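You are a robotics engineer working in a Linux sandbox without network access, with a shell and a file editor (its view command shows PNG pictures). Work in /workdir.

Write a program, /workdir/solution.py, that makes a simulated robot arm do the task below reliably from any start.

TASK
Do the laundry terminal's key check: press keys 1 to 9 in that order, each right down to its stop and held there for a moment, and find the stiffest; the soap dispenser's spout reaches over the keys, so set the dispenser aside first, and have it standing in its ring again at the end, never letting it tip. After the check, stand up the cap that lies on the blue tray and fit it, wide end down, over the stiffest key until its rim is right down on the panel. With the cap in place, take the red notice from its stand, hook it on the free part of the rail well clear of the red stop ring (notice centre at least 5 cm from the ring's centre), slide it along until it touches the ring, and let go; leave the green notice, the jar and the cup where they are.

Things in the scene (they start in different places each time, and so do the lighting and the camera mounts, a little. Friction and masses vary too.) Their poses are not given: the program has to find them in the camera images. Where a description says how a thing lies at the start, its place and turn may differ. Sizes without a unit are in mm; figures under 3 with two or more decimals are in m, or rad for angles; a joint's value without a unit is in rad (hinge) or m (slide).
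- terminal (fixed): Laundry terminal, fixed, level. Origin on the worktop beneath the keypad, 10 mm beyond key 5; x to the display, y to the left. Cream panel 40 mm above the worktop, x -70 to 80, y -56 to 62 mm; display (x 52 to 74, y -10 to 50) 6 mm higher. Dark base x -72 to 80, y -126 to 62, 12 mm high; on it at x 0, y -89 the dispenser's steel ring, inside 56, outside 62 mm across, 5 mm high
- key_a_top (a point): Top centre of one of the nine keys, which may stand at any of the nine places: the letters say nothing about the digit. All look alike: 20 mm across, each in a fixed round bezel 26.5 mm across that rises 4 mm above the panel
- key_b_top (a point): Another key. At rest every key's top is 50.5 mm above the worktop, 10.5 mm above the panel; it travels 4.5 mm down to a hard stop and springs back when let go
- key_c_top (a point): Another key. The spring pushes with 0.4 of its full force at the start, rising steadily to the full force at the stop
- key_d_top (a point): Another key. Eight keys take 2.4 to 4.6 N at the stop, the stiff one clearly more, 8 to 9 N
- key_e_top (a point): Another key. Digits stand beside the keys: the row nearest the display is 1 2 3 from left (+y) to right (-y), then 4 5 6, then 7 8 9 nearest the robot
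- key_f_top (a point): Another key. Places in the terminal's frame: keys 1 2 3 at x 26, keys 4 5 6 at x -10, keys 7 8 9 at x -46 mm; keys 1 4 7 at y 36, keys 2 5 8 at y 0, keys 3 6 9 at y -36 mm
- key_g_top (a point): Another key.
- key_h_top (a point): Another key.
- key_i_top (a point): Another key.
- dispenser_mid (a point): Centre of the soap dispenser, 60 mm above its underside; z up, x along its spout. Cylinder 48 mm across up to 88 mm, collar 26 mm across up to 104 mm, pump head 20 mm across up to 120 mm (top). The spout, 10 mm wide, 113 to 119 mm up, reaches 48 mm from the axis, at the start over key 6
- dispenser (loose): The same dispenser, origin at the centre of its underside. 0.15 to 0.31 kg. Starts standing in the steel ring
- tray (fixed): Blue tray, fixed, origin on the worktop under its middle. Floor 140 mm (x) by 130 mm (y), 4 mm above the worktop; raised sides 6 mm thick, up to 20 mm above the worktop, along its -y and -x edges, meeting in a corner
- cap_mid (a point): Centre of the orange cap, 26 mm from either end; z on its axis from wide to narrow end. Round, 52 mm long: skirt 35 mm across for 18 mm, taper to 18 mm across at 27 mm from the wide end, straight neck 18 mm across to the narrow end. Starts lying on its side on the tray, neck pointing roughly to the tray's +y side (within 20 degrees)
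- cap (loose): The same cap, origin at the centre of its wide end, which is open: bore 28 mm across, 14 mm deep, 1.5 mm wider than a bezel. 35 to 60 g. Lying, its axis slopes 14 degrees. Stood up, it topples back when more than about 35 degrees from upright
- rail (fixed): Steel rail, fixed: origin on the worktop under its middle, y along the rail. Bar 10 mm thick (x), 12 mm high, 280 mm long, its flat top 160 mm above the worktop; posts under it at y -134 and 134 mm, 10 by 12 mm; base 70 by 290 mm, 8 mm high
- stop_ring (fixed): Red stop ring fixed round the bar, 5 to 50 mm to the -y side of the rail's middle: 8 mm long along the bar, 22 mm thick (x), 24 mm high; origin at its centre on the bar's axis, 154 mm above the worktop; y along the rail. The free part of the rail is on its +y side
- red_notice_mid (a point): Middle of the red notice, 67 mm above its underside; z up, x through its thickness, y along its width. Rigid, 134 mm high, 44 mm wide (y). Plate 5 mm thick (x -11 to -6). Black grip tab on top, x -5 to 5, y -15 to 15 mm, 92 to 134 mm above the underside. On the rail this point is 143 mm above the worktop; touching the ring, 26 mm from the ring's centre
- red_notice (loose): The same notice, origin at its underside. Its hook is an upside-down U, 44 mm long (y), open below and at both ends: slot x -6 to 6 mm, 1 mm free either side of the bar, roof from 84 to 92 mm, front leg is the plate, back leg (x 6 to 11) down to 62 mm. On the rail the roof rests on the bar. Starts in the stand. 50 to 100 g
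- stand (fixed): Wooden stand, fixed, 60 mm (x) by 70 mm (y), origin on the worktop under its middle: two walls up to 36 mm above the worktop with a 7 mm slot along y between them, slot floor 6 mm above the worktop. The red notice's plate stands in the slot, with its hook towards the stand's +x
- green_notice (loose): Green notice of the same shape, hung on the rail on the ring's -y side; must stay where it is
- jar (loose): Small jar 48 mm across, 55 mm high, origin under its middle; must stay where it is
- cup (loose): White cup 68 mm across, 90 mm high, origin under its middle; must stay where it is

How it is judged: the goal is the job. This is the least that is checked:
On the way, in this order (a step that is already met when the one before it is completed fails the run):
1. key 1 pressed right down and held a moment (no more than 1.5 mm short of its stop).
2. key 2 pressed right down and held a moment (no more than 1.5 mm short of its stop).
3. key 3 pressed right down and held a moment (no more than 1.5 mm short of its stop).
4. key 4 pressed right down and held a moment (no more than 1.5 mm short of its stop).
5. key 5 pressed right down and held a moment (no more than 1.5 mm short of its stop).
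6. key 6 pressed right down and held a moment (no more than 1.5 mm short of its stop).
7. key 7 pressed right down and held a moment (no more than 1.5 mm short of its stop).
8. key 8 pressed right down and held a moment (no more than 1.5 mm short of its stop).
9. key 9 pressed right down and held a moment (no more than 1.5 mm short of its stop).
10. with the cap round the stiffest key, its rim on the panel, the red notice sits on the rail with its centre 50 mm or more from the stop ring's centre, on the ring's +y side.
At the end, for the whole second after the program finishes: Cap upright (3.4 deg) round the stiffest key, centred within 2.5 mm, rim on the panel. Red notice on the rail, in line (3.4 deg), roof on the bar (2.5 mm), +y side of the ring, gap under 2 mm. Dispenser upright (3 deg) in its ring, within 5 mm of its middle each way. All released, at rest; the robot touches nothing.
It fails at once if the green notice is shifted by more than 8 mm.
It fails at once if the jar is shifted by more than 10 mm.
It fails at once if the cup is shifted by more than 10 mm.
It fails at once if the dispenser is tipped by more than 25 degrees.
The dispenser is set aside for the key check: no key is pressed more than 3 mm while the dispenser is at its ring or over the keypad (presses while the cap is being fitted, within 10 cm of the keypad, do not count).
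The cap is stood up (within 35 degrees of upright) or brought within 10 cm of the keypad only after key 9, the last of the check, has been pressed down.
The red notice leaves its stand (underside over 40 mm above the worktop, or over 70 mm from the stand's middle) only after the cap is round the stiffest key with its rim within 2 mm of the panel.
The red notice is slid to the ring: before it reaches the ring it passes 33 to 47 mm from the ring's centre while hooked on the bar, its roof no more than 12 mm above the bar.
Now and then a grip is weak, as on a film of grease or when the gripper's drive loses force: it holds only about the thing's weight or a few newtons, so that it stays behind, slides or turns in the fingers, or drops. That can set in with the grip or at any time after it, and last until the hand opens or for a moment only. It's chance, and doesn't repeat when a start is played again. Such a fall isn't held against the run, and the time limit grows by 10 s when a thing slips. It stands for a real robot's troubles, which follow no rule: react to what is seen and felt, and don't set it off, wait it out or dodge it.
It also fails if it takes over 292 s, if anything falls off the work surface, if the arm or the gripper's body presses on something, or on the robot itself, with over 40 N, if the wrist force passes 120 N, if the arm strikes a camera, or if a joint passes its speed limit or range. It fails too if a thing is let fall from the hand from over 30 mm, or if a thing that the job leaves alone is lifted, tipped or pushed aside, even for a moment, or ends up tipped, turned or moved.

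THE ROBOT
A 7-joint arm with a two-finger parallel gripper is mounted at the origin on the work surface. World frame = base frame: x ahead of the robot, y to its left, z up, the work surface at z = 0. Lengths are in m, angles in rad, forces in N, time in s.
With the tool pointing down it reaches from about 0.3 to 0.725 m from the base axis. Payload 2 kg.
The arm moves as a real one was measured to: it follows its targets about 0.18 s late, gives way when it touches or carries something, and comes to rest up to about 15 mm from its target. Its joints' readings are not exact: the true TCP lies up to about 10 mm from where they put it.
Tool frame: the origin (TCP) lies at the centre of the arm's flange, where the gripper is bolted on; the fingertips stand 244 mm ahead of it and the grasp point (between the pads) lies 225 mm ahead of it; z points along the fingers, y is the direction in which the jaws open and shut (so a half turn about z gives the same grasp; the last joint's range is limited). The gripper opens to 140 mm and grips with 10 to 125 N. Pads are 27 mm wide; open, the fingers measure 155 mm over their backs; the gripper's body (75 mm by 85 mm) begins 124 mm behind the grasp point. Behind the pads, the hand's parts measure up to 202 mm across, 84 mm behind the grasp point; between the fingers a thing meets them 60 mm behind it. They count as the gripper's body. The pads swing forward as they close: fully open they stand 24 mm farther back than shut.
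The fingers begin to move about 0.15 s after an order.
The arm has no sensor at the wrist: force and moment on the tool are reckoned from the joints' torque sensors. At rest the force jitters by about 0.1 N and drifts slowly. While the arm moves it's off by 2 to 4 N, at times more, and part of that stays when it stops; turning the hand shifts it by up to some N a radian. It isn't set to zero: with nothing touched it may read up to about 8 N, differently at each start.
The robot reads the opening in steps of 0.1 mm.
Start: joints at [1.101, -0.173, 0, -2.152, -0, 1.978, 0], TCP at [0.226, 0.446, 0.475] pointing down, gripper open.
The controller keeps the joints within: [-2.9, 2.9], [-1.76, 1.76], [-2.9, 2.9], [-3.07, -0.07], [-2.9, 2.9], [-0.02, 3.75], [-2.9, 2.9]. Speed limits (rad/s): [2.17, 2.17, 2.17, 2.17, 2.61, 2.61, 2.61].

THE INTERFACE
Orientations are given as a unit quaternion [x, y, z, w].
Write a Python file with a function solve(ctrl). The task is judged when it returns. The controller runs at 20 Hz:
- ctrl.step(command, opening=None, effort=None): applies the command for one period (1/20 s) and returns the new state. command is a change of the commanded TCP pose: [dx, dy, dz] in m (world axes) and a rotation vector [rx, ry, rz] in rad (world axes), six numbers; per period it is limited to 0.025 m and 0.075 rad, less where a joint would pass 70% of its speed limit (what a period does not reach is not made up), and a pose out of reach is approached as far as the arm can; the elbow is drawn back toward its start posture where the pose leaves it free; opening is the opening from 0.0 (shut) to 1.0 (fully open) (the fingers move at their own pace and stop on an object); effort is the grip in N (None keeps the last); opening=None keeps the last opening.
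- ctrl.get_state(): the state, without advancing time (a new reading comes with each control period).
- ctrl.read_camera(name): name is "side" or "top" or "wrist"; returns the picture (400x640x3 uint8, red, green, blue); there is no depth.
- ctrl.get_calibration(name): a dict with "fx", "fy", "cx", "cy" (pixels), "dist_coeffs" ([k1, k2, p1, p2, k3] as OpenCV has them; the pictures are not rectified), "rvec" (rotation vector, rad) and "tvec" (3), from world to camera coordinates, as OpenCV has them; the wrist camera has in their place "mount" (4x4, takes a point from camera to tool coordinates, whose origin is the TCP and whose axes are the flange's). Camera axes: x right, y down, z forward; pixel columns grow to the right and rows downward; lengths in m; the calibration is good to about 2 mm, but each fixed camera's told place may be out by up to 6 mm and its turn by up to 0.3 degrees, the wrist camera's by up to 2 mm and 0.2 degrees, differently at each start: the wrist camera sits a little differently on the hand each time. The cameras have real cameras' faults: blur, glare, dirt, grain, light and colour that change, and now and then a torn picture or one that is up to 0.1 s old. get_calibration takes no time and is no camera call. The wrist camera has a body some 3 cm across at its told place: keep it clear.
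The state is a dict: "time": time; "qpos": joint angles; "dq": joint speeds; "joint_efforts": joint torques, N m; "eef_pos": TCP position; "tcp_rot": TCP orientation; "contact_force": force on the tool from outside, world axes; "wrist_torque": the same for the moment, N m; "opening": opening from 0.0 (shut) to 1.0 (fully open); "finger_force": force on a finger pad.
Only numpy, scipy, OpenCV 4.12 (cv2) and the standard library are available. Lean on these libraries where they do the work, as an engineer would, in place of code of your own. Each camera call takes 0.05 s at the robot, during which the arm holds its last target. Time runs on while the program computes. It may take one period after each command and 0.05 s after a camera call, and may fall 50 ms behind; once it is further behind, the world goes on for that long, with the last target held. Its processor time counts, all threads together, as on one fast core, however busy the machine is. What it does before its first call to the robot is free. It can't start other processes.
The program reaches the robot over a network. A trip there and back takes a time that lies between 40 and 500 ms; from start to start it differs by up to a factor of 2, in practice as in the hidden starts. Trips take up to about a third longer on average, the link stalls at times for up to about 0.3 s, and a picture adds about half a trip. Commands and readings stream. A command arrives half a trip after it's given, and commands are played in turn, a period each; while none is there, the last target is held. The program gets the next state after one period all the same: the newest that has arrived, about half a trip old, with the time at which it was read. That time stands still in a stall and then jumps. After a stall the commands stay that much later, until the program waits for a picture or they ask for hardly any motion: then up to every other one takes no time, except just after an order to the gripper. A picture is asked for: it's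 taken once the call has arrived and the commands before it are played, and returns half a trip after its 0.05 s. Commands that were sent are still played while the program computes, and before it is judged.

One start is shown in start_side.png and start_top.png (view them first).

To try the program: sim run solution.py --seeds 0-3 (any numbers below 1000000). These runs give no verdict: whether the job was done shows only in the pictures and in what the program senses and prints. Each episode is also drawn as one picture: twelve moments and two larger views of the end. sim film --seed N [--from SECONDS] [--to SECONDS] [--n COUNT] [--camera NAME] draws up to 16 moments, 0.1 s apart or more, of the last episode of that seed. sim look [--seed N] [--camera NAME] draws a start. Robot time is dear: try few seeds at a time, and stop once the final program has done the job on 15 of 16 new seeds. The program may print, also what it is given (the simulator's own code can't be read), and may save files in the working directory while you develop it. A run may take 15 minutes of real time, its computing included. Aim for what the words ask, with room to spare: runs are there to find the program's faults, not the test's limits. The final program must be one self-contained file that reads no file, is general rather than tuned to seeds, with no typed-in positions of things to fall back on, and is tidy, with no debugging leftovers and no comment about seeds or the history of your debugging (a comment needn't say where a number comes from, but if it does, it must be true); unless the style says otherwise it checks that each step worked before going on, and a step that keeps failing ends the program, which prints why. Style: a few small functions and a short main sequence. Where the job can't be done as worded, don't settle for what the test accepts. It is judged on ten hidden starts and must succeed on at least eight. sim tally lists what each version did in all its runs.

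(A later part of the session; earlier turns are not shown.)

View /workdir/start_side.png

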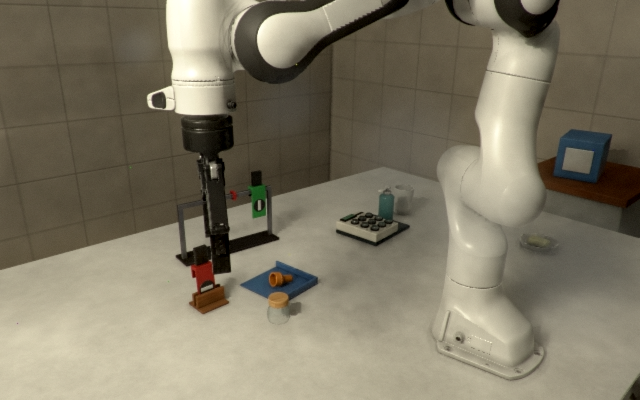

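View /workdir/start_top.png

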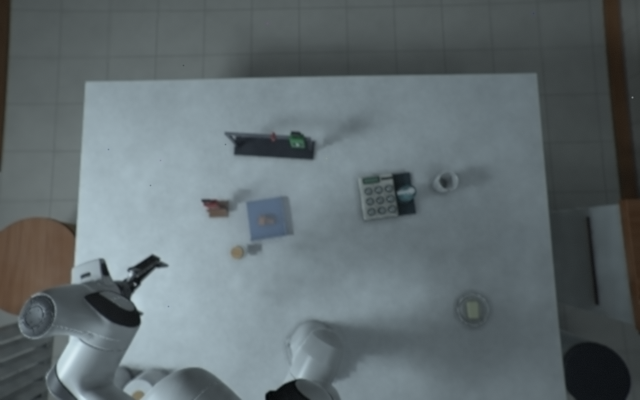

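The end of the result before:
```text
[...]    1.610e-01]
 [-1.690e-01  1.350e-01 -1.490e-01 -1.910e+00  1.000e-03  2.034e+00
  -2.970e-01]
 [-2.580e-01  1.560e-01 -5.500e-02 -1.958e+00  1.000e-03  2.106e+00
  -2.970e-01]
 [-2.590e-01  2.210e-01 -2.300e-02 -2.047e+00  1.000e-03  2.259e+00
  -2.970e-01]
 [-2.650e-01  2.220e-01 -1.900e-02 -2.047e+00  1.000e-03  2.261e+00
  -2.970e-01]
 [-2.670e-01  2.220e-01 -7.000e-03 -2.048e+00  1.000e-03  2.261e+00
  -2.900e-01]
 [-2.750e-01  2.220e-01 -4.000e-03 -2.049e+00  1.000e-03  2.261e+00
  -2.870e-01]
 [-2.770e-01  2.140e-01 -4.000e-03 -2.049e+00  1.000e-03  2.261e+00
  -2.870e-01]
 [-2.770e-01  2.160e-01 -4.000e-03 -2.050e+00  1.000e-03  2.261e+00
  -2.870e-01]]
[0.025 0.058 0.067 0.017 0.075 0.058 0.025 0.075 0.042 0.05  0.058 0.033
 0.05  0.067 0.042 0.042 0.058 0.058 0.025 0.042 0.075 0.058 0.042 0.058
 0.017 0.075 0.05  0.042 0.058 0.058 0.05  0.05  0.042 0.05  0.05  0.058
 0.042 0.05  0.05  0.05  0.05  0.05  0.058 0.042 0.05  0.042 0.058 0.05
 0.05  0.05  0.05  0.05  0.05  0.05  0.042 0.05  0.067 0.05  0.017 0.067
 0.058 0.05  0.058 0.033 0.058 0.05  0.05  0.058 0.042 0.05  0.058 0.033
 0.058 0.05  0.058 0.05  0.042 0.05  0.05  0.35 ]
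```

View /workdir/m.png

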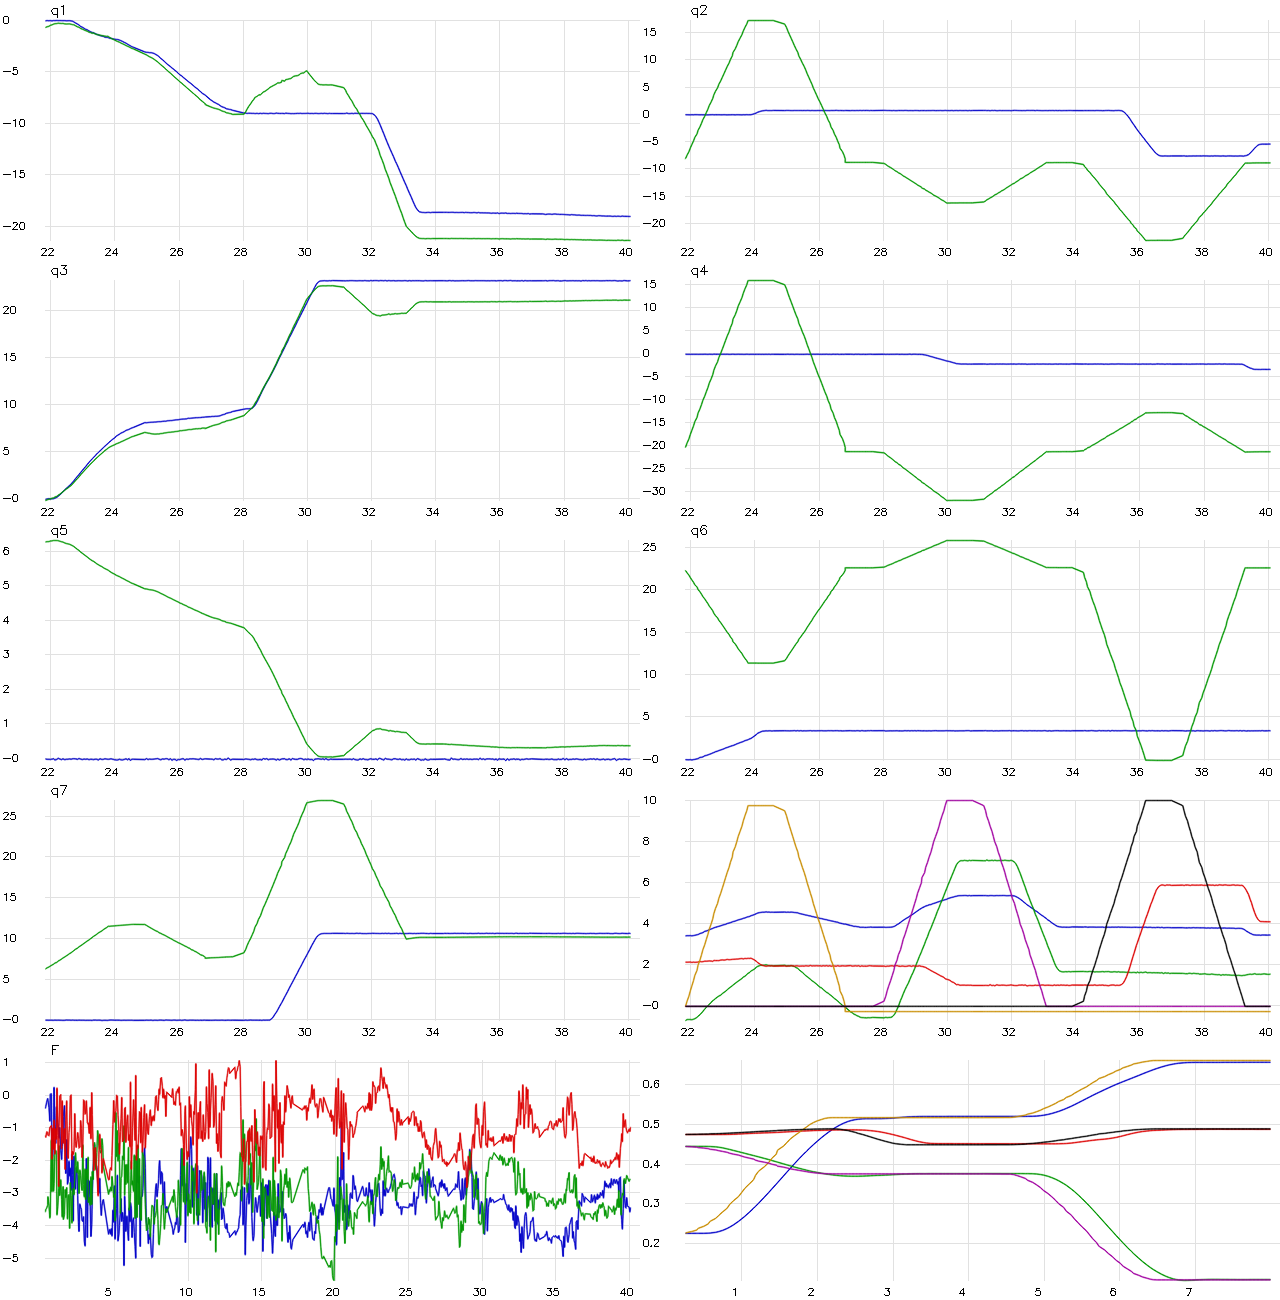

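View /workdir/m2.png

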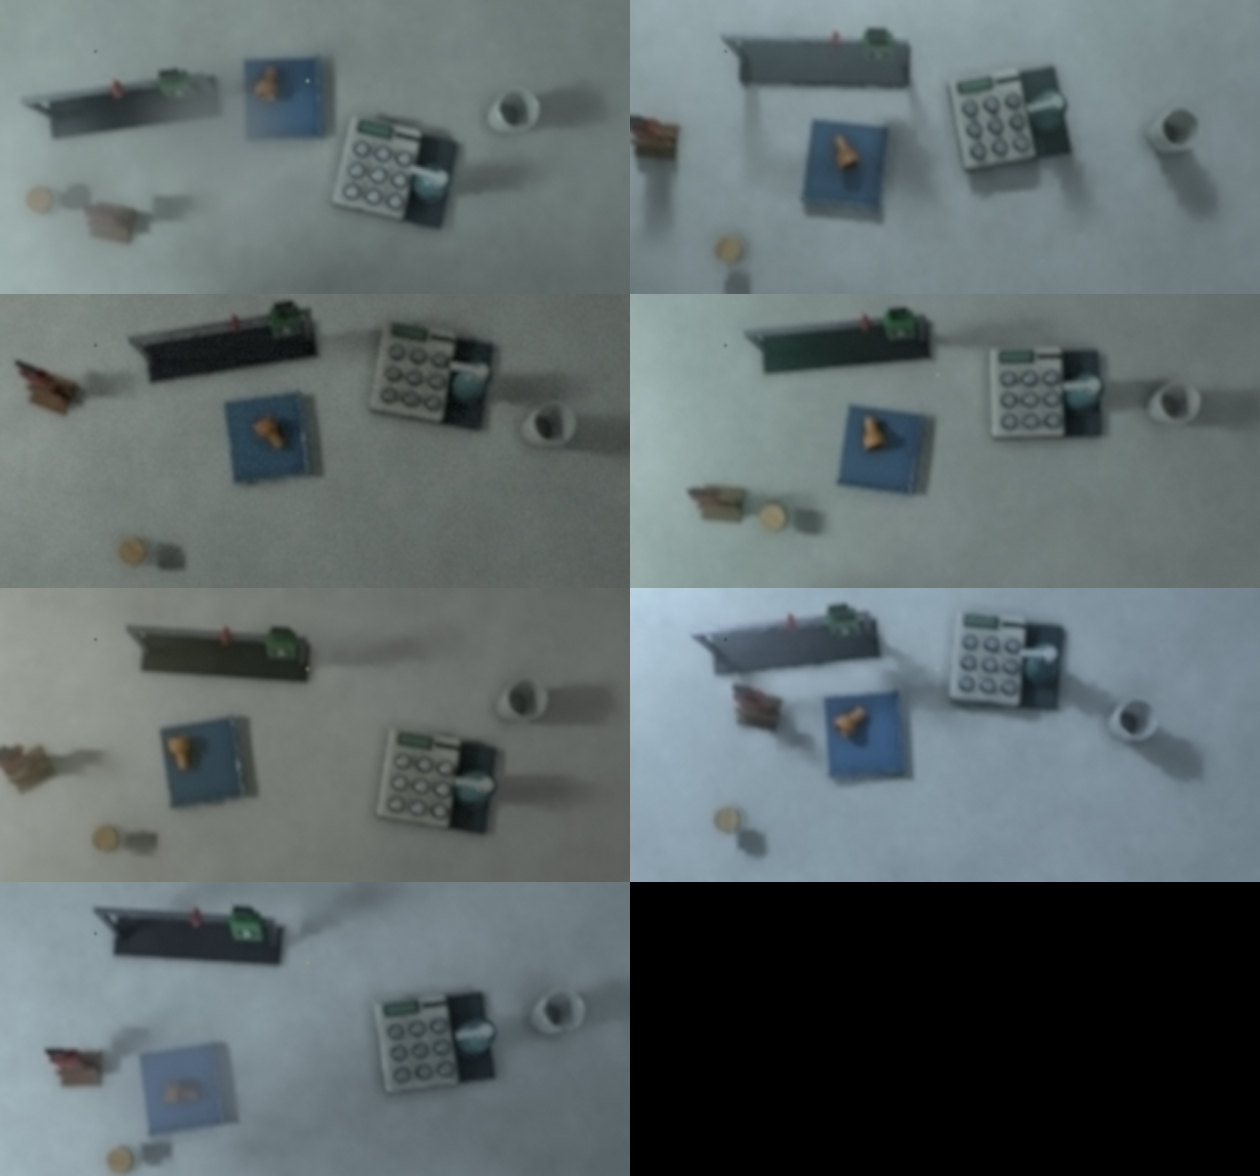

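```bash
cd /workdir; cat > dev/a2.py <<'E'
from util import *
import pickle
from scipy.spatial.transform import Rotation as Rot
cal,log,ims=pickle.load(open('data/p1.pkl','rb'))
t=np.array([l[2]['time'] for l in log]);q=np.array([l[2]['qpos'] for l in log]);dq=np.array([l[2]['dq'] for l in log])
Kq=np.diag([40,30,50,25,35,25,10.])
o=[];TT=[]
for kx in (400,750):
  Kx=np.diag([kx]*3+[15]*3);tau=[]
  for i,(p,r,s) in enumerate(log):
    p,r,_=log[max(i-3,0)]
    T,J=fk(s['qpos']);e=np.r_[p-s['eef_pos'],(Rot.from_quat(r)*Rot.from_quat(s['tcp_rot']).inv()).as_rotvec()]
    tau.append((J.T@Kx@J+Kq)@np.linalg.pinv(J)@e)
  TT.append(np.array(tau))
m=t>13
v=np.gradient(q,axis=0)/.05
for j in range(7): o.append(plot([(t[m],np.clip(T[m,j],-2.5,2.5)) for T in TT]+[(t[m],np.clip(v[m,j]*100,-1,1))],'tau%d'%(j+1),w=1280,h=190))
grid(o,1)
E
python3 dev/a2.py
```

View /workdir/m.png

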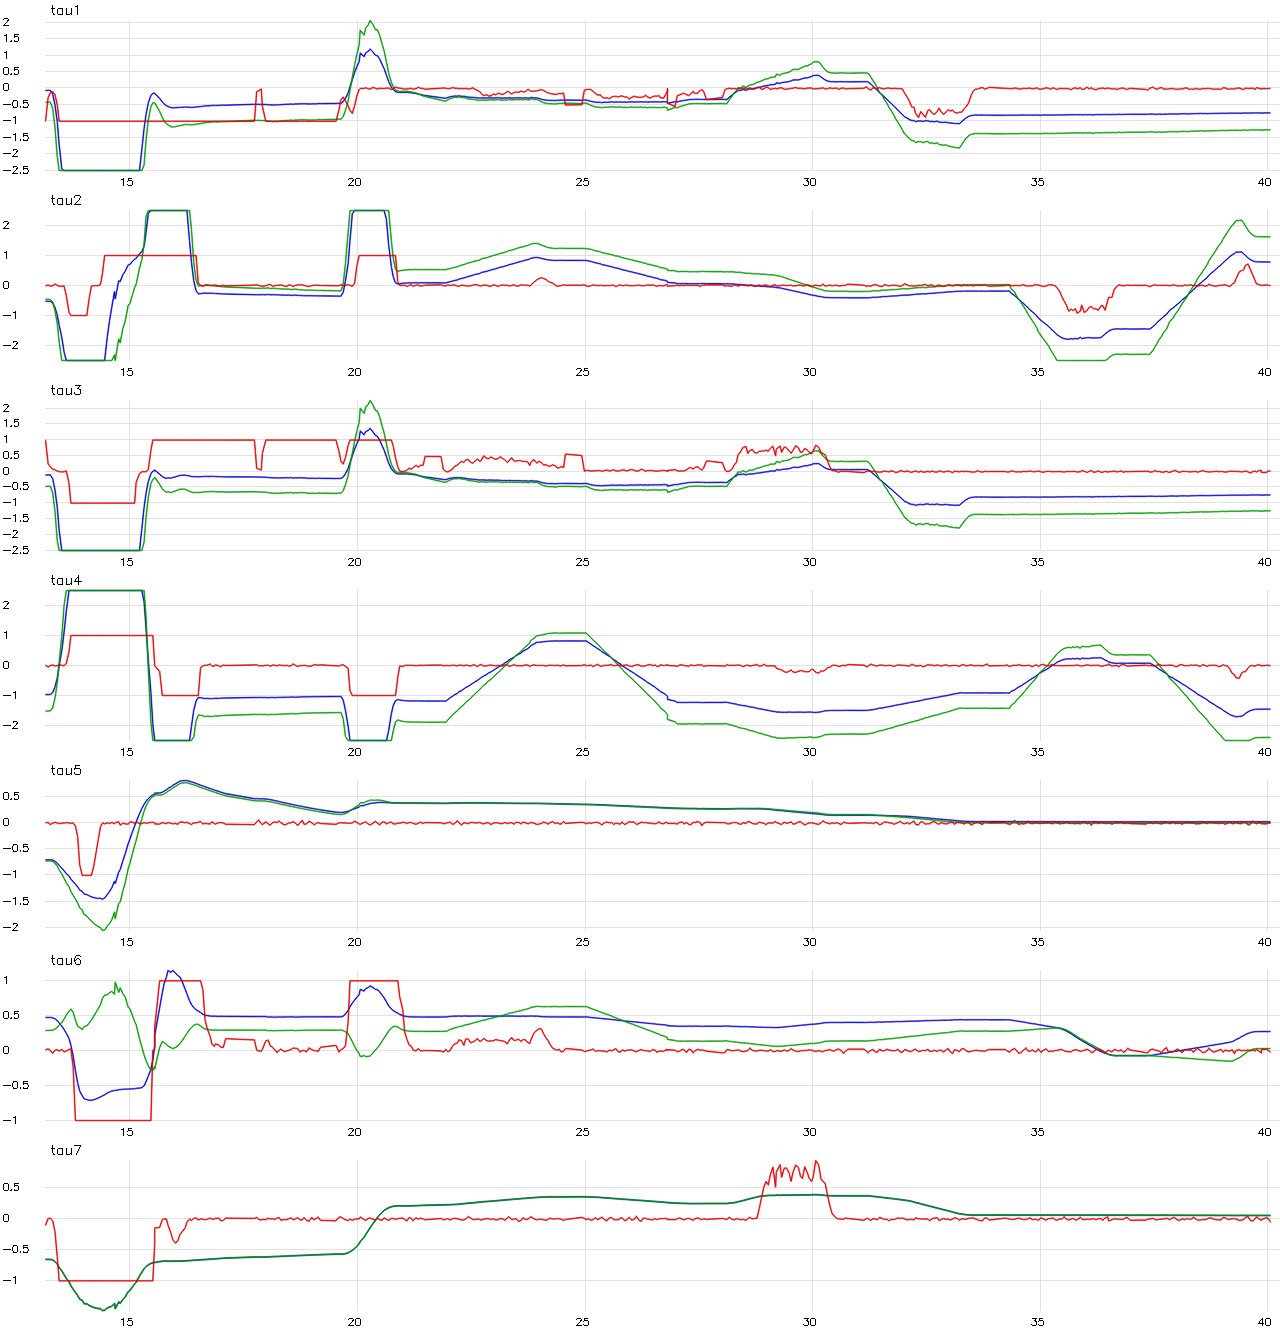

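```bash
cd /workdir; cat > dev/a3.py <<'E'
from util import *
import pickle,sys
from scipy.spatial.transform import Rotation as Rot
from scipy.ndimage import gaussian_filter1d as gf
np.set_printoptions(precision=3,suppress=True,linewidth=150)
cal,log,ims=pickle.load(open('data/p1.pkl','rb'))
t=np.array([l[2]['time'] for l in log]);q=np.array([l[2]['qpos'] for l in log]);dq=np.array([l[2]['dq'] for l in log])
Kq=np.diag([40,30,50,25,35,25,10.]);Kx=np.diag([400]*3+[15]*3);Dq=np.diag([4,6,5,5,3,2,1.]);Dx=np.diag([37]*3+[2]*3)
q0=np.array([1.101,-0.173,0,-2.152,0,1.978,0])
def cmds(k):
    qc=q0.copy();o=[]
    for p,r,s in log:
        for it in range(3):
            T,J=fk(qc);e=np.r_[p-T[:3,3],(Rot.from_quat(r)*Rot.from_matrix(T[:3,:3]).inv()).as_rotvec()];Ji=np.linalg.pinv(J)
            qc=qc+Ji@e+(k*(np.eye(7)-Ji@J)@(q0-qc) if it==0 else 0)
        o.append(qc)
    return np.array(o)
o=[]
Q={k:cmds(k) for k in (0,.02,.05,.2,1)}
grid([plot([(t,q[:,j])]+[(t,c[:,j]) for c in Q.values()],w=1200,h=350) for j in (2,4)],1)
E
python3 dev/a3.py
```

View /workdir/m.png

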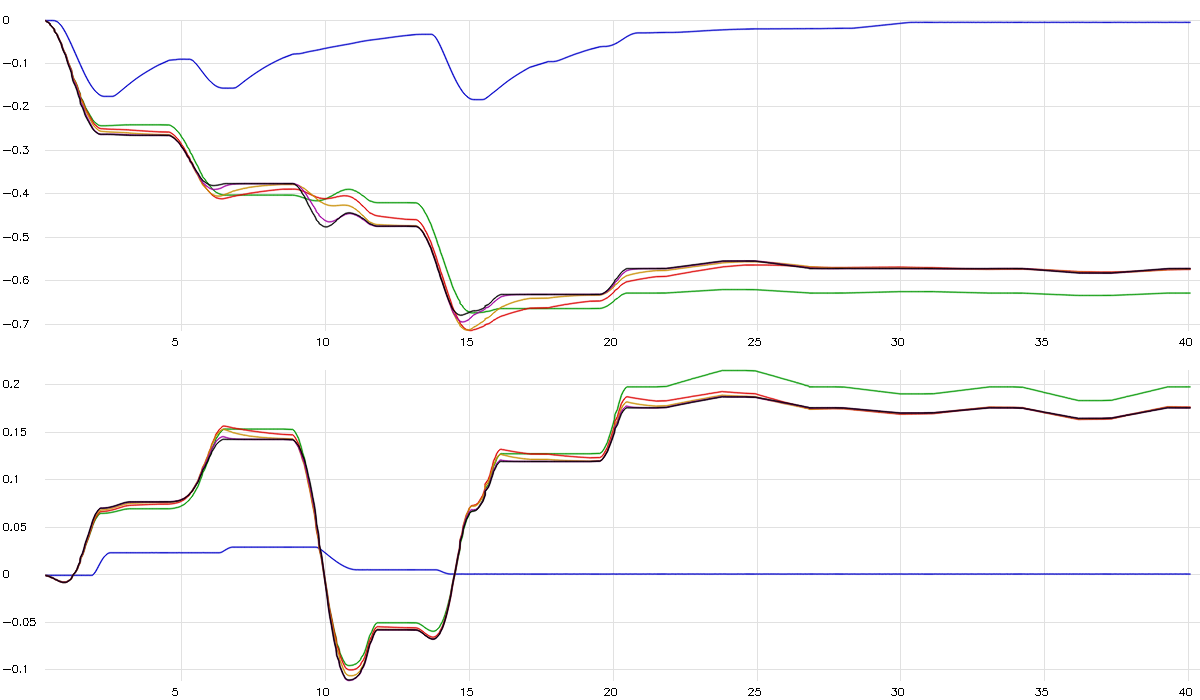

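```bash
cd /workdir; cat > dev/a3.py <<'E'
from util import *
import pickle,sys
from scipy.spatial.transform import Rotation as Rot
from scipy.ndimage import gaussian_filter1d as gf
np.set_printoptions(precision=3,suppress=True,linewidth=150)
cal,log,ims=pickle.load(open('data/p1.pkl','rb'))
t=np.array([l[2]['time'] for l in log]);q=np.array([l[2]['qpos'] for l in log]);dq=np.array([l[2]['dq'] for l in log])
Kq=np.diag([40,30,50,25,35,25,10.]);Kx=np.diag([400]*3+[15]*3);Dq=np.diag([4,6,5,5,3,2,1.]);Dx=np.diag([37]*3+[2]*3)
q0=np.array([1.101,-0.173,0,-2.152,0,1.978,0])
def cmds(k,W):
    qc=q0.copy();o=[]
    for p,r,s in log:
        for it in range(3):
            T,J=fk(qc);e=np.r_[p-T[:3,3],(Rot.from_quat(r)*Rot.from_matrix(T[:3,:3]).inv()).as_rotvec()];Ji=np.linalg.pinv(J)
            qc=qc+Ji@e+(k*(np.eye(7)-Ji@J)@(W*(q0-qc)) if it==0 else 0)
        o.append(qc)
    return np.array(o)
br=np.r_[0,[np.searchsorted(t,i[3]['time']) for i in ims],len(t)]
tc=t.copy()
for a,b in zip(br[:-1],br[1:]):
    if b>a: i=np.arange(a,b);tc[a:b]=np.median(t[a:b]-.05*i)+.05*i
g=np.arange(t[0],t[-1],.01);I=lambda T,A:np.array([np.interp(g,T,a) for a in A.T]).T
Q=gf(I(t,q),5,axis=0);V=np.gradient(Q,axis=0)/.01;A=np.gradient(V,axis=0)/.01
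J=np.array([fk(x)[1] for x in Q]);K=J.transpose(0,2,1)@Kx@J+Kq;D=J.transpose(0,2,1)@Dx@J+Dq
DV=np.einsum('nij,nj->ni',D,V)
def fit(C,d,show=False):
    tau=np.einsum('nij,nj->ni',K,gf(I(tc+d,C),5,axis=0)-Q)-DV;r=[];o=[]
    for j in range(7):
        m=(abs(V[:,j])>.004)&(abs(V).max(1)<.25)
        X=np.c_[V[m,j]>0,V[m,j]<0,A[m][:,[0,2] if j in(0,2,4,6) else [1,3]]];c=np.linalg.lstsq(X,tau[m,j],rcond=None)[0];r.append(np.median(abs(X@c-tau[m,j])))
        if show: print(j+1,c,r[-1],m.sum());o.append(plot([(g,np.clip(tau[:,j],-2.5,2.5)),(g,np.clip(V[:,j]*100,-.3,.3))],w=1280,h=190))
    if show: grid(o,1)
    return np.array(r)
best=[]
for W in ([0,0,1,0,0,0,0],[0,1,1,1,1,1,0]):
  for k in (.025,.04,.05,.06):
    C=cmds(k,np.array(W))
    for d in (.08,.11,.14,.17,.2): r=fit(C,d);best.append((r.sum(),k,W,d))
best.sort();print(best[:6]);_,k,W,d=best[0];fit(cmds(k,np.array(W)),d,True)
E
python3 dev/a3.py
```

View /workdir/m.png

```text
[(np.float64(0.9352969142889369), 0.04, [0, 0, 1, 0, 0, 0, 0], 0.2), (np.float64(1.251611087344904), 0.04, [0, 1, 1, 1, 1, 1, 0], 0.2), (np.float64(1.290970561358799), 0.04, [0, 0, 1, 0, 0, 0, 0], 0.17), (np.float64(1.3788235405181972), 0.05, [0, 0, 1, 0, 0, 0, 0], 0.2), (np.float64(1.409536749093406), 0.025, [0, 1, 1, 1, 1, 1, 0], 0.2), (np.float64(1.5342381302429047), 0.04, [0, 1, 1, 1, 1, 1, 0], 0.17)]
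1 [ 0.    -1.111  2.072  2.224] 0.25957522626167323 1424
2 [ 1.053 -1.719  2.891 -1.252] 0.20428871550659777 656
3 [ 0.926 -1.094  1.428  2.087] 0.14226720285383954 1502
4 [ 1.248 -1.845 -1.441  1.373] 0.22656420895776747 516
5 [ 0.946 -0.867  0.208  0.123] 0.008832089554950961 65
6 [ 0.591 -0.444  0.009 -0.038] 0.05455449091804765 507
7 [ 0.438 -0.739 -0.078  0.064] 0.03921498023606035 520
```

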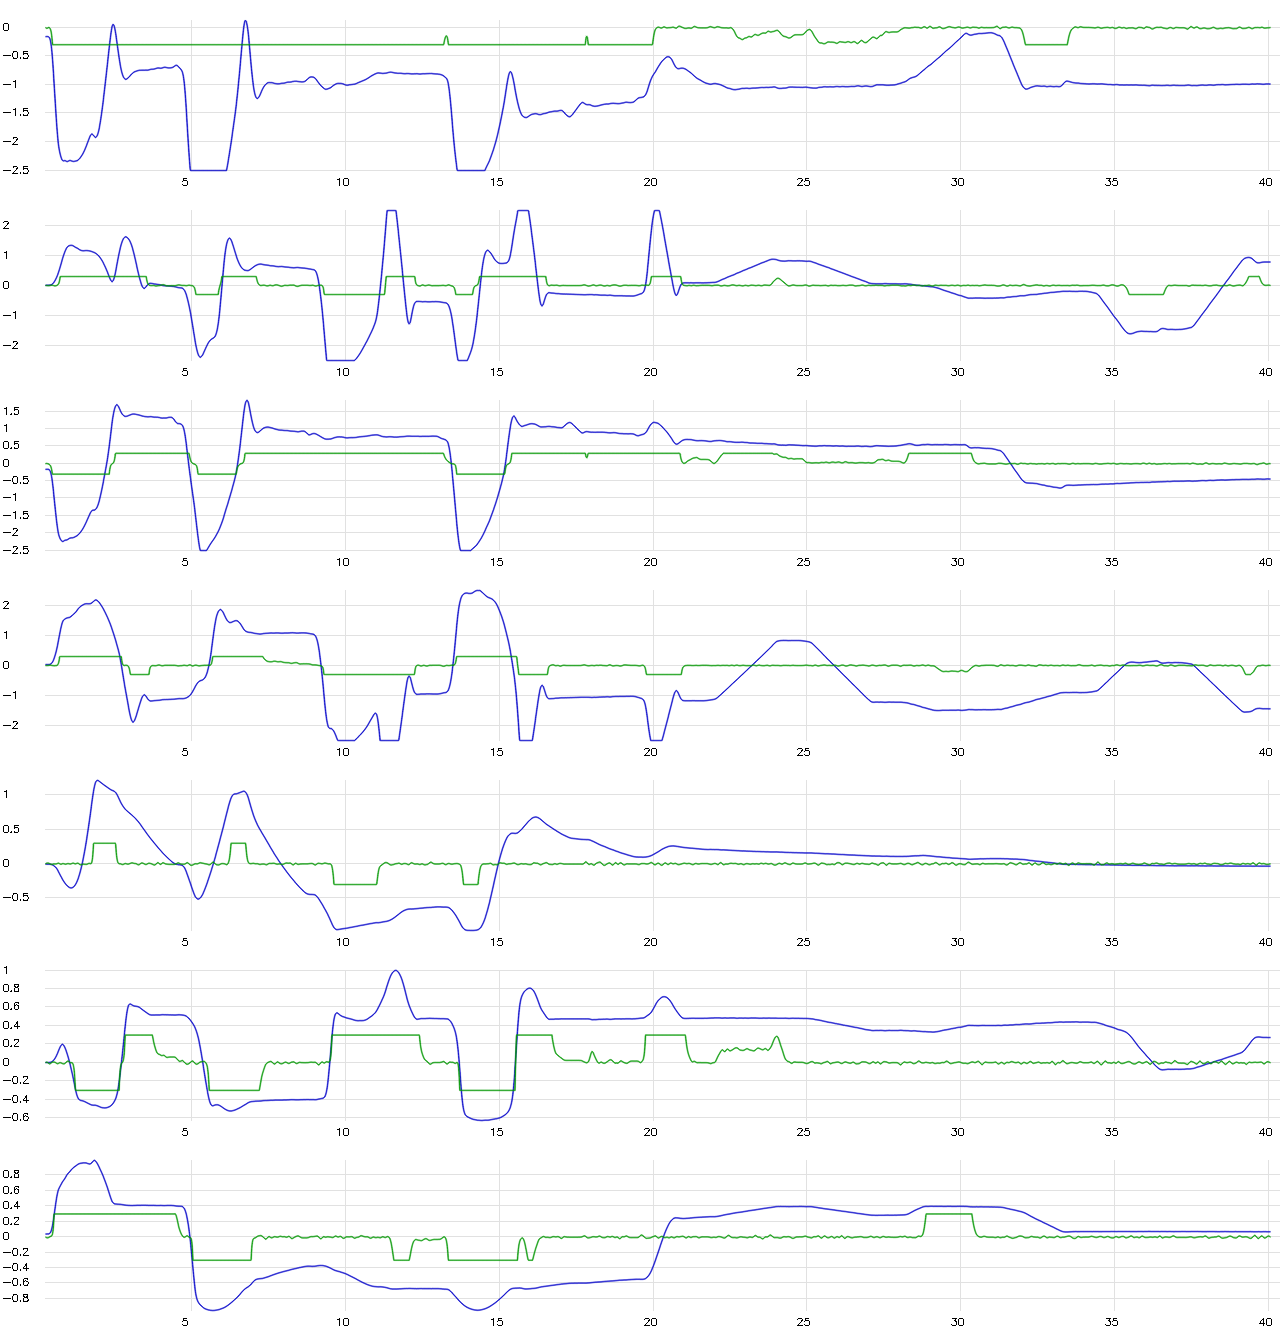

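```bash
cd /workdir; cat > dev/z.py <<'E'
from util import *
import pickle
cal,log,ims=pickle.load(open('data/p1.pkl','rb'))
def crop(i,x,y,s):
    return cv2.resize(cv2.convertScaleAbs(ims[i][2][y-s:y+s,x-s:x+s,::-1],alpha=1.4),(480,480),interpolation=cv2.INTER_CUBIC)
grid([crop(1,298,210,48),crop(3,560,260,80),crop(3,286,225,48),crop(4,270,210,90),crop(7,275,210,48),crop(7,170,250,60),crop(2,225,205,70),crop(6,510,330,70),crop(1,400,240,40)],3)
E
python3 dev/z.py
```

View /workdir/m.png

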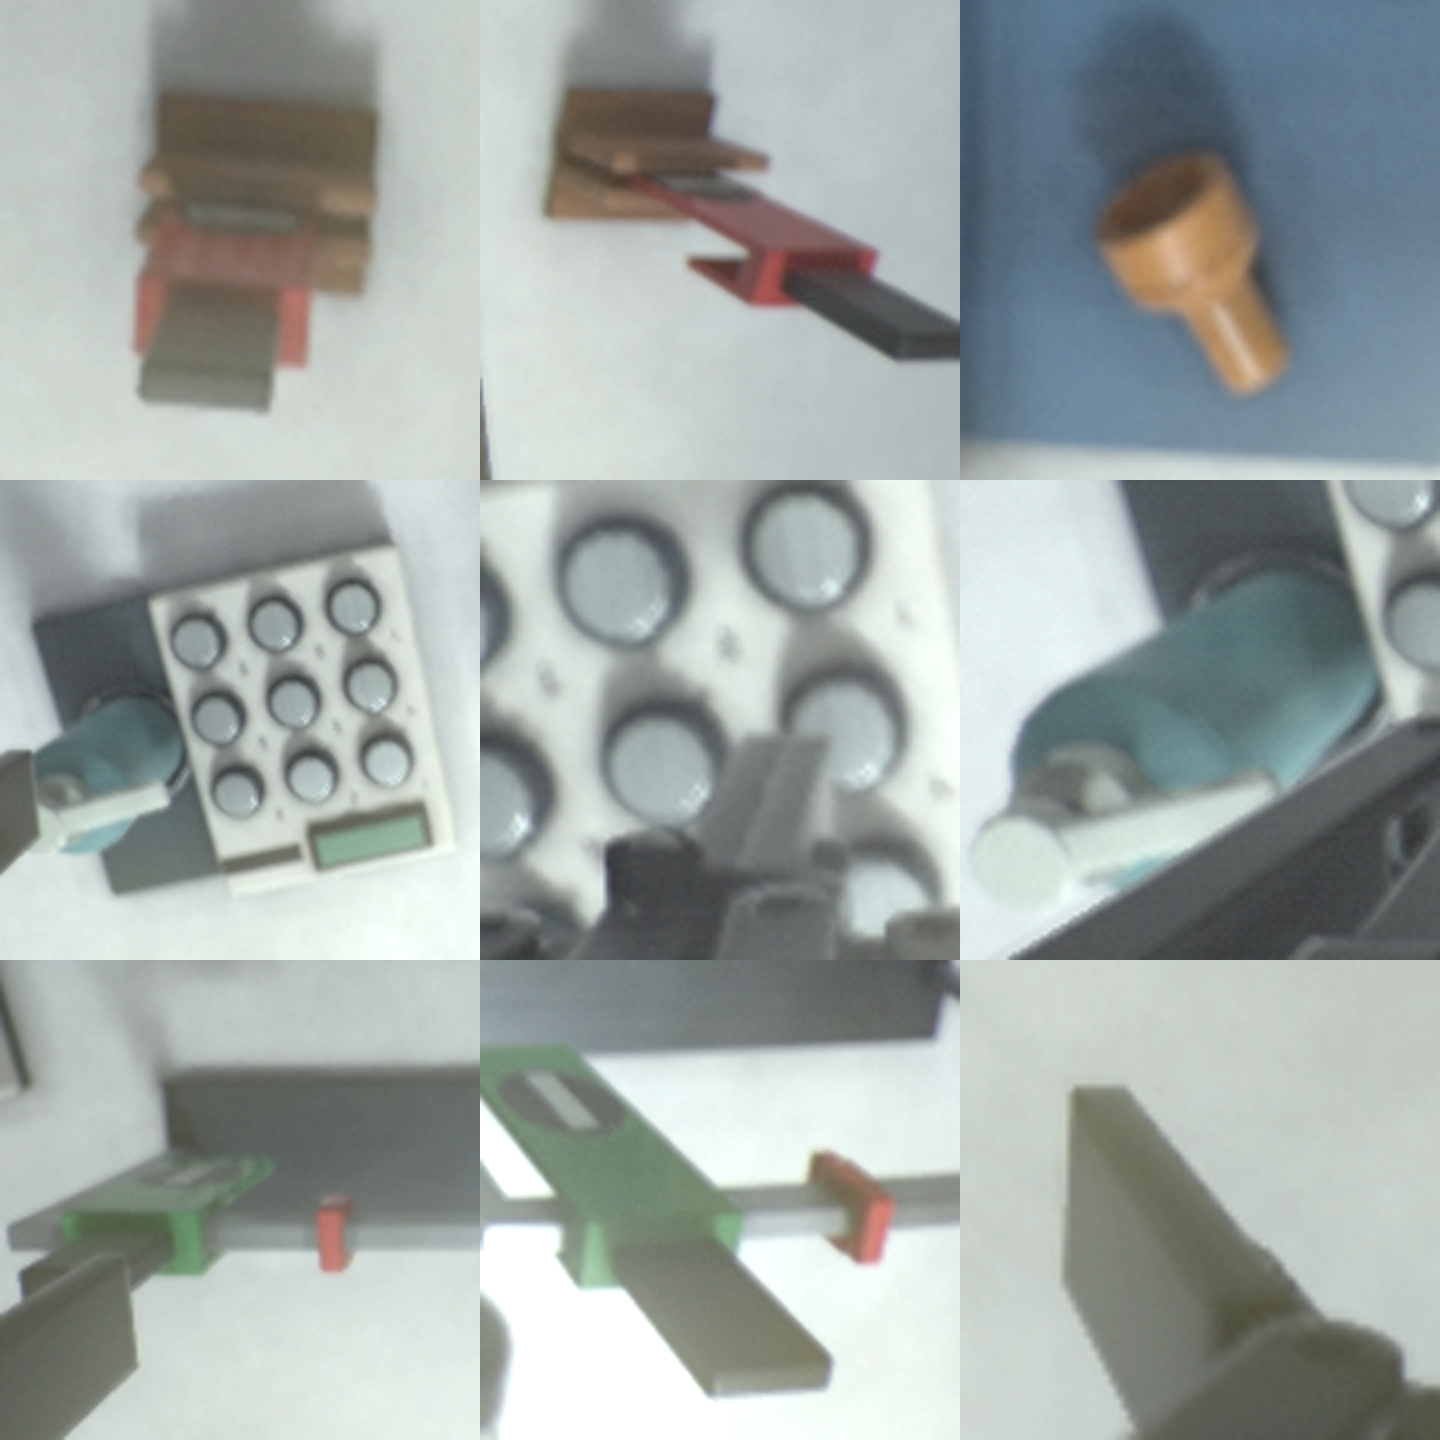

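```bash
cd /workdir; mkdir -p src; cat > src/a_base.py <<'E'
"""Laundry terminal key check: test the keys, cap the stiffest, hang the red notice.

Poses are 4x4 matrices in the base frame. The hand's pose is that of its grasp point.
"""
from collections import deque

import cv2
import numpy as np
from scipy.spatial import cKDTree
from scipy.spatial.transform import Rotation

MM = 1e-3
DT = 0.05
X, Y, Z = np.eye(3)
TRIES = 4


class StepFailed(Exception):
    """A step of the job could not be done."""


# ---------------------------------------------------------------- geometry

def shift(offset):
    pose = np.eye(4)
    pose[:3, 3] = offset
    return pose


def turn(rotvec):
    pose = np.eye(4)
    pose[:3, :3] = cv2.Rodrigues(np.asarray(rotvec, float))[0]
    return pose


def level(point, yaw):
    return shift(point) @ turn(yaw * Z)


def pointing_down(point, yaw):
    return level(point, yaw) @ turn(np.pi * X)


def place(pose):
    return pose[:3, 3].copy()


def yaw_of(pose):
    return np.arctan2(pose[1, 0], pose[0, 0])


def wrap(angle, period=2 * np.pi):
    return (angle + period / 2) % period - period / 2


def at_height(pose, z):
    return shift((z - pose[2, 3]) * Z) @ pose


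def apply(pose, points):
    return np.asarray(points) @ pose[:3, :3].T + pose[:3, 3]


def twist(start, end):
    """Shift and rotation vector, in world axes, from one pose to another."""
    spin = Rotation.from_matrix(end[:3, :3] @ start[:3, :3].T).as_rotvec()
    return np.r_[end[:3, 3] - start[:3, 3], spin]


def nudged(pose, step):
    moved = turn(step[3:]) @ pose
    moved[:3, 3] = pose[:3, 3] + step[:3]
    return moved


E
cat > src/b_arm.py <<'E'
# ---------------------------------------------------------------- arm

GRASP_POINT = shift(0.225 * Z)
FLANGE = np.linalg.inv(GRASP_POINT)
FINGERTIP = 19 * MM
FULL_OPENING = 140 * MM
# Link length, offset and twist (in quarter turns), modified Denavit-Hartenberg.
LINKS = [(0, .333, 0), (0, 0, -1), (0, .316, 1), (.0825, 0, 1),
         (-.0825, .384, -1), (0, 0, 1), (.088, .107, 1)]
LINK_POSES = [turn(n * np.pi / 2 * X) @ shift([a, 0, d]) for a, d, n in LINKS]
# The arm acts as springs at the joints and the flange, working against joint friction.
JOINT_SPRINGS = np.diag([40., 30, 50, 25, 35, 25, 10])
FLANGE_SPRINGS = np.diag([400.] * 3 + [15.] * 3)
FRICTION = np.array([.6, .95, .5, 1.05, .75, .37, .43])
FRICTION_BIAS = np.array([0, -.3, 0, -.2, 0, .03, -.14])


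def joint_frames(joints):
    frames = [np.eye(4)]
    for link, angle in zip(LINK_POSES, joints):
        frames.append(frames[-1] @ link @ turn(angle * Z))
    return np.array(frames[1:])


def jacobian(frames, point):
    axes = frames[:, :3, 2]
    return np.hstack([np.cross(axes, point - frames[:, :3, 3]), axes]).T


class Arm:
    """Leads the hand along a goal pose, making up for the arm's friction and sag."""

    def __init__(self, ctrl):
        self.ctrl = ctrl
        self.forces = deque(maxlen=4)
        self.read(ctrl.get_state())
        self.goal = self.pose
        self.sent = self.pose @ FLANGE
        self.past_goals = deque([self.goal] * 8, maxlen=8)
        self.lean = np.zeros(7)     # share of its friction each joint is given, -1 to 1
        self.trim = np.zeros(6)     # summed pose error
        self.push = np.zeros(3)     # force to put on whatever the hand touches

    def read(self, state):
        self.state = state
        rotvec = Rotation.from_quat(state["tcp_rot"]).as_rotvec()
        self.pose = shift(state["eef_pos"]) @ turn(rotvec) @ GRASP_POINT
        self.width = state["opening"] * FULL_OPENING
        self.forces.append(state["contact_force"])
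        self.force = np.mean(self.forces, axis=0)

    def tick(self, goal=None, soft=(), **gripper):
        """One period. Errors along the `soft` directions are not corrected."""
        goal = self.goal if goal is None else goal
        advance = twist(self.goal, goal)
        self.goal = goal
        self.past_goals.append(goal)
        error = twist(self.pose, self.past_goals[0])
        for direction in soft:
            error[:3] -= direction * (direction @ error[:3])
        if len(soft) > 1:
            error[3:] = 0
        under_way = twist(self.past_goals[0], goal)
        error[:3] -= under_way[:3] * (under_way[:3] @ error[:3]) / (under_way[:3] @ under_way[:3] + MM ** 2)
        error /= 1 + np.sum((under_way / np.repeat([.02, .06], 3)) ** 2)
        error[3:] -= np.clip(error[3:], -.004, .004)
        self.trim = np.clip(self.trim + 1.3 * DT * error, *np.outer([-1, 1], np.repeat([.02, .06], 3)))

        frames = joint_frames(self.state["qpos"])
        at_flange, at_hand = jacobian(frames, place(frames[-1])), jacobian(frames, place(self.pose))
        wanted = np.linalg.pinv(at_hand) @ (advance + 2.5 * DT * error)
        self.lean = np.clip(self.lean + np.clip(wanted / 1e-3, -.7, .7), -1, 1)
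        torque = FRICTION_BIAS + FRICTION * self.lean + at_hand[:3].T @ self.push
        springs = JOINT_SPRINGS + at_flange.T @ FLANGE_SPRINGS @ at_flange
        target = nudged(goal, self.trim + at_hand @ np.linalg.solve(springs, torque))

        step = twist(self.sent, target @ FLANGE)
        step /= max(1, np.linalg.norm(step[:3]) / .024, np.linalg.norm(step[3:]) / .072,
                    np.abs(np.linalg.pinv(at_flange) @ step).max() / .068)
        self.sent = nudged(self.sent, step)
        self.read(self.ctrl.step(step, **gripper))

    def wait(self, seconds, soft=()):
        for _ in range(round(seconds / DT)):
            self.tick(soft=soft)

    def move(self, *goals, speed=0.3, soft=()):
        """Pass through the goals in turn, rounding the corners a little."""
        origin, legs, starts, lengths, time = self.goal, [], [], [], 0
        for before, after in zip((origin,) + goals, goals):
            leg = twist(before, after)
            distance, angle = np.linalg.norm(leg[:3]), np.linalg.norm(leg[3:])
            length = max(1.5 * distance / speed, 1.2 * angle, 2.2 * distance ** .5, angle ** .5, DT)
            time -= 0.25 * min(length, lengths[-1]) if lengths else 0
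            legs.append(leg), starts.append(time), lengths.append(length)
            time += length
        for now in np.arange(DT, time + DT, DT):
            pose = origin
            for leg, share in zip(legs, np.clip((now - np.array(starts)) / lengths, 0, 1)):
                pose = nudged(pose, leg * share ** 2 * (3 - 2 * share))
            self.tick(pose, soft)

    def settle(self, tolerance=1 * MM, patience=2.0):
        """Wait until the hand is still and at its goal."""
        recent = deque(maxlen=4)
        for _ in range(round(patience / DT)):
            self.tick()
            recent.append(place(self.goal) - place(self.pose))
            if (len(recent) == 4 and np.linalg.norm(recent[-1]) < tolerance
                    and np.linalg.norm(recent[-1] - recent[0]) < min(tolerance, 1 * MM) / 2):
                return
E
cat > dev/fake.py <<'E'
import numpy as np,sys
from util import *
from scipy.spatial.transform import Rotation as Rot
class Fake:
    def __init__(s,seed,var=.15):
        r=np.random.default_rng(seed);s.q=np.array([1.101,-0.173,0,-2.152,0,1.978,0]);s.qc=s.q.copy();s.v=np.zeros(7);s.T=fk(s.q)[0]
        s.f=np.array([.95,1.13,.75,1.25,.9,.445,.53])*(1+var*r.uniform(-1,1,7));s.b=np.array([-.05,-.3,-.15,-.2,0,.03,-.14])+s.f*var*r.uniform(-1,1,7)
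        s.buf=[s.qc.copy()]*int(r.integers(3,6));s.t=0;s.log=[]
    def get_state(s):
        T,J=fk(s.q);return dict(time=s.t,qpos=s.q.copy(),dq=s.v.copy(),eef_pos=T[:3,3],tcp_rot=Rot.from_matrix(T[:3,:3]).as_quat(),contact_force=np.zeros(3),opening=1.)
    def step(s,c,**k):
        s.T[:3,3]+=c[:3];s.T[:3,:3]=Rot.from_rotvec(c[3:]).as_matrix()@s.T[:3,:3]
        for it in range(2):
            T,J=fk(s.qc);Ji=np.linalg.pinv(J);s.qc=s.qc+Ji@np.r_[s.T[:3,3]-T[:3,3],Rot.from_matrix(s.T[:3,:3]@T[:3,:3].T).as_rotvec()]-(it==0)*.04*(np.eye(7)-Ji@J)[:,2]*s.qc[2]
        s.buf.append(s.qc.copy());qc=s.buf.pop(0);T,J=fk(s.q)
        K=np.diag([40,30,50,25,35,25,10.])+J.T@np.diag([400]*3+[15]*3)@J;D=np.diag([4,6,5,5,3,2,1.])+J.T@np.diag([37]*3+[2]*3)@J
        M=np.diag([.5,.7,.4,.3,.1,.1,.08])+J.T@np.diag([4.5]*3+[.03]*3)@J;h=.01
        for i in range(5):
            A=M+h*D;b=M@s.v+h*(K@(qc-s.q)-s.b);v=s.v.copy()
            for it in range(8):
                for j in range(7):
                    x=b[j]-A[j]@v+A[j,j]*v[j];v[j]=np.sign(x)*max(abs(x)-h*s.f[j],0)/A[j,j]
            s.v=v;s.q=s.q+h*v
        s.t+=.05;return s.get_state()
def test(src,seed,show=False):
    G={};exec(src,G);c=Fake(seed);a=G['Arm'](c);L=[];tk=a.tick
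    def tick(*x,**k): tk(*x,**k);L.append(np.r_[c.t,G['twist'](a.past_goals[0],a.pose)])
    a.tick=tick;pd=G['pointing_down'];R=[];cross=[]
    for p,sp in [([.5,-.2,.15],.3),([.5,-.2,.08],.08),([.5,-.164,.08],.3),([.464,-.2,.08],.3),([.466,-.2,.08],.3),([.466,-.201,.08],.3),([.466,-.201,.06],.015),([.466,-.201,.12],.1)]:
        n=len(L);vert=np.allclose(p[:2],a.goal[:2,3]);a.move(pd(p,0),speed=sp);t=c.t;a.settle(.4e-3,3);R.append((c.t-t,1e3*np.linalg.norm(L[-1][1:4])))
        if vert: cross.append(1e3*np.linalg.norm(np.array(L[n:])[:,1:3],axis=1).max())
    L=np.array(L)
    if show: return [plot([(L[:,0],np.clip(L[:,j]*1e3,-4,4)) for j in (1,2,3)]),plot([(L[:,0],np.clip(L[:,j]*57,-2,2)) for j in (4,5,6)])]
    return np.r_[np.mean(R,0),cross]
if __name__=='__main__':
    src=open('src/a_base.py').read()+open('src/b_arm.py').read()
    grid(sum([test(src,s,True) for s in range(4)],[]))
    from multiprocessing import Pool
    with Pool(4) as P:
      for ki in ('0.8','1.3','2.0'):
        for g in ('1.0','2.5','6'):
            print(ki,g,np.mean(P.starmap(test,[(src.replace('1.3 * DT',ki+' * DT').replace('2.5 * DT',g+' * DT'),s) for s in range(8)]),0).round(2))
E
OMP_NUM_THREADS=1 python3 dev/fake.py
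```

View /workdir/m.png

```text
0.8 1.0 [2.32 0.45 1.59 1.01 1.72]
0.8 2.5 [2.58 0.7  2.19 1.21 1.75]
0.8 6 [2.46 0.95 3.5  1.17 1.83]
1.3 1.0 [2.36 0.46 1.55 1.06 1.7 ]
1.3 2.5 [2.62 0.76 3.18 1.23 1.7 ]
1.3 6 [2.5  0.94 3.65 0.83 1.79]
2.0 1.0 [2.79 0.78 1.74 0.91 2.04]
2.0 2.5 [2.71 1.07 4.44 1.03 1.79]
2.0 6 [2.49 1.05 4.08 0.65 1.67]
```

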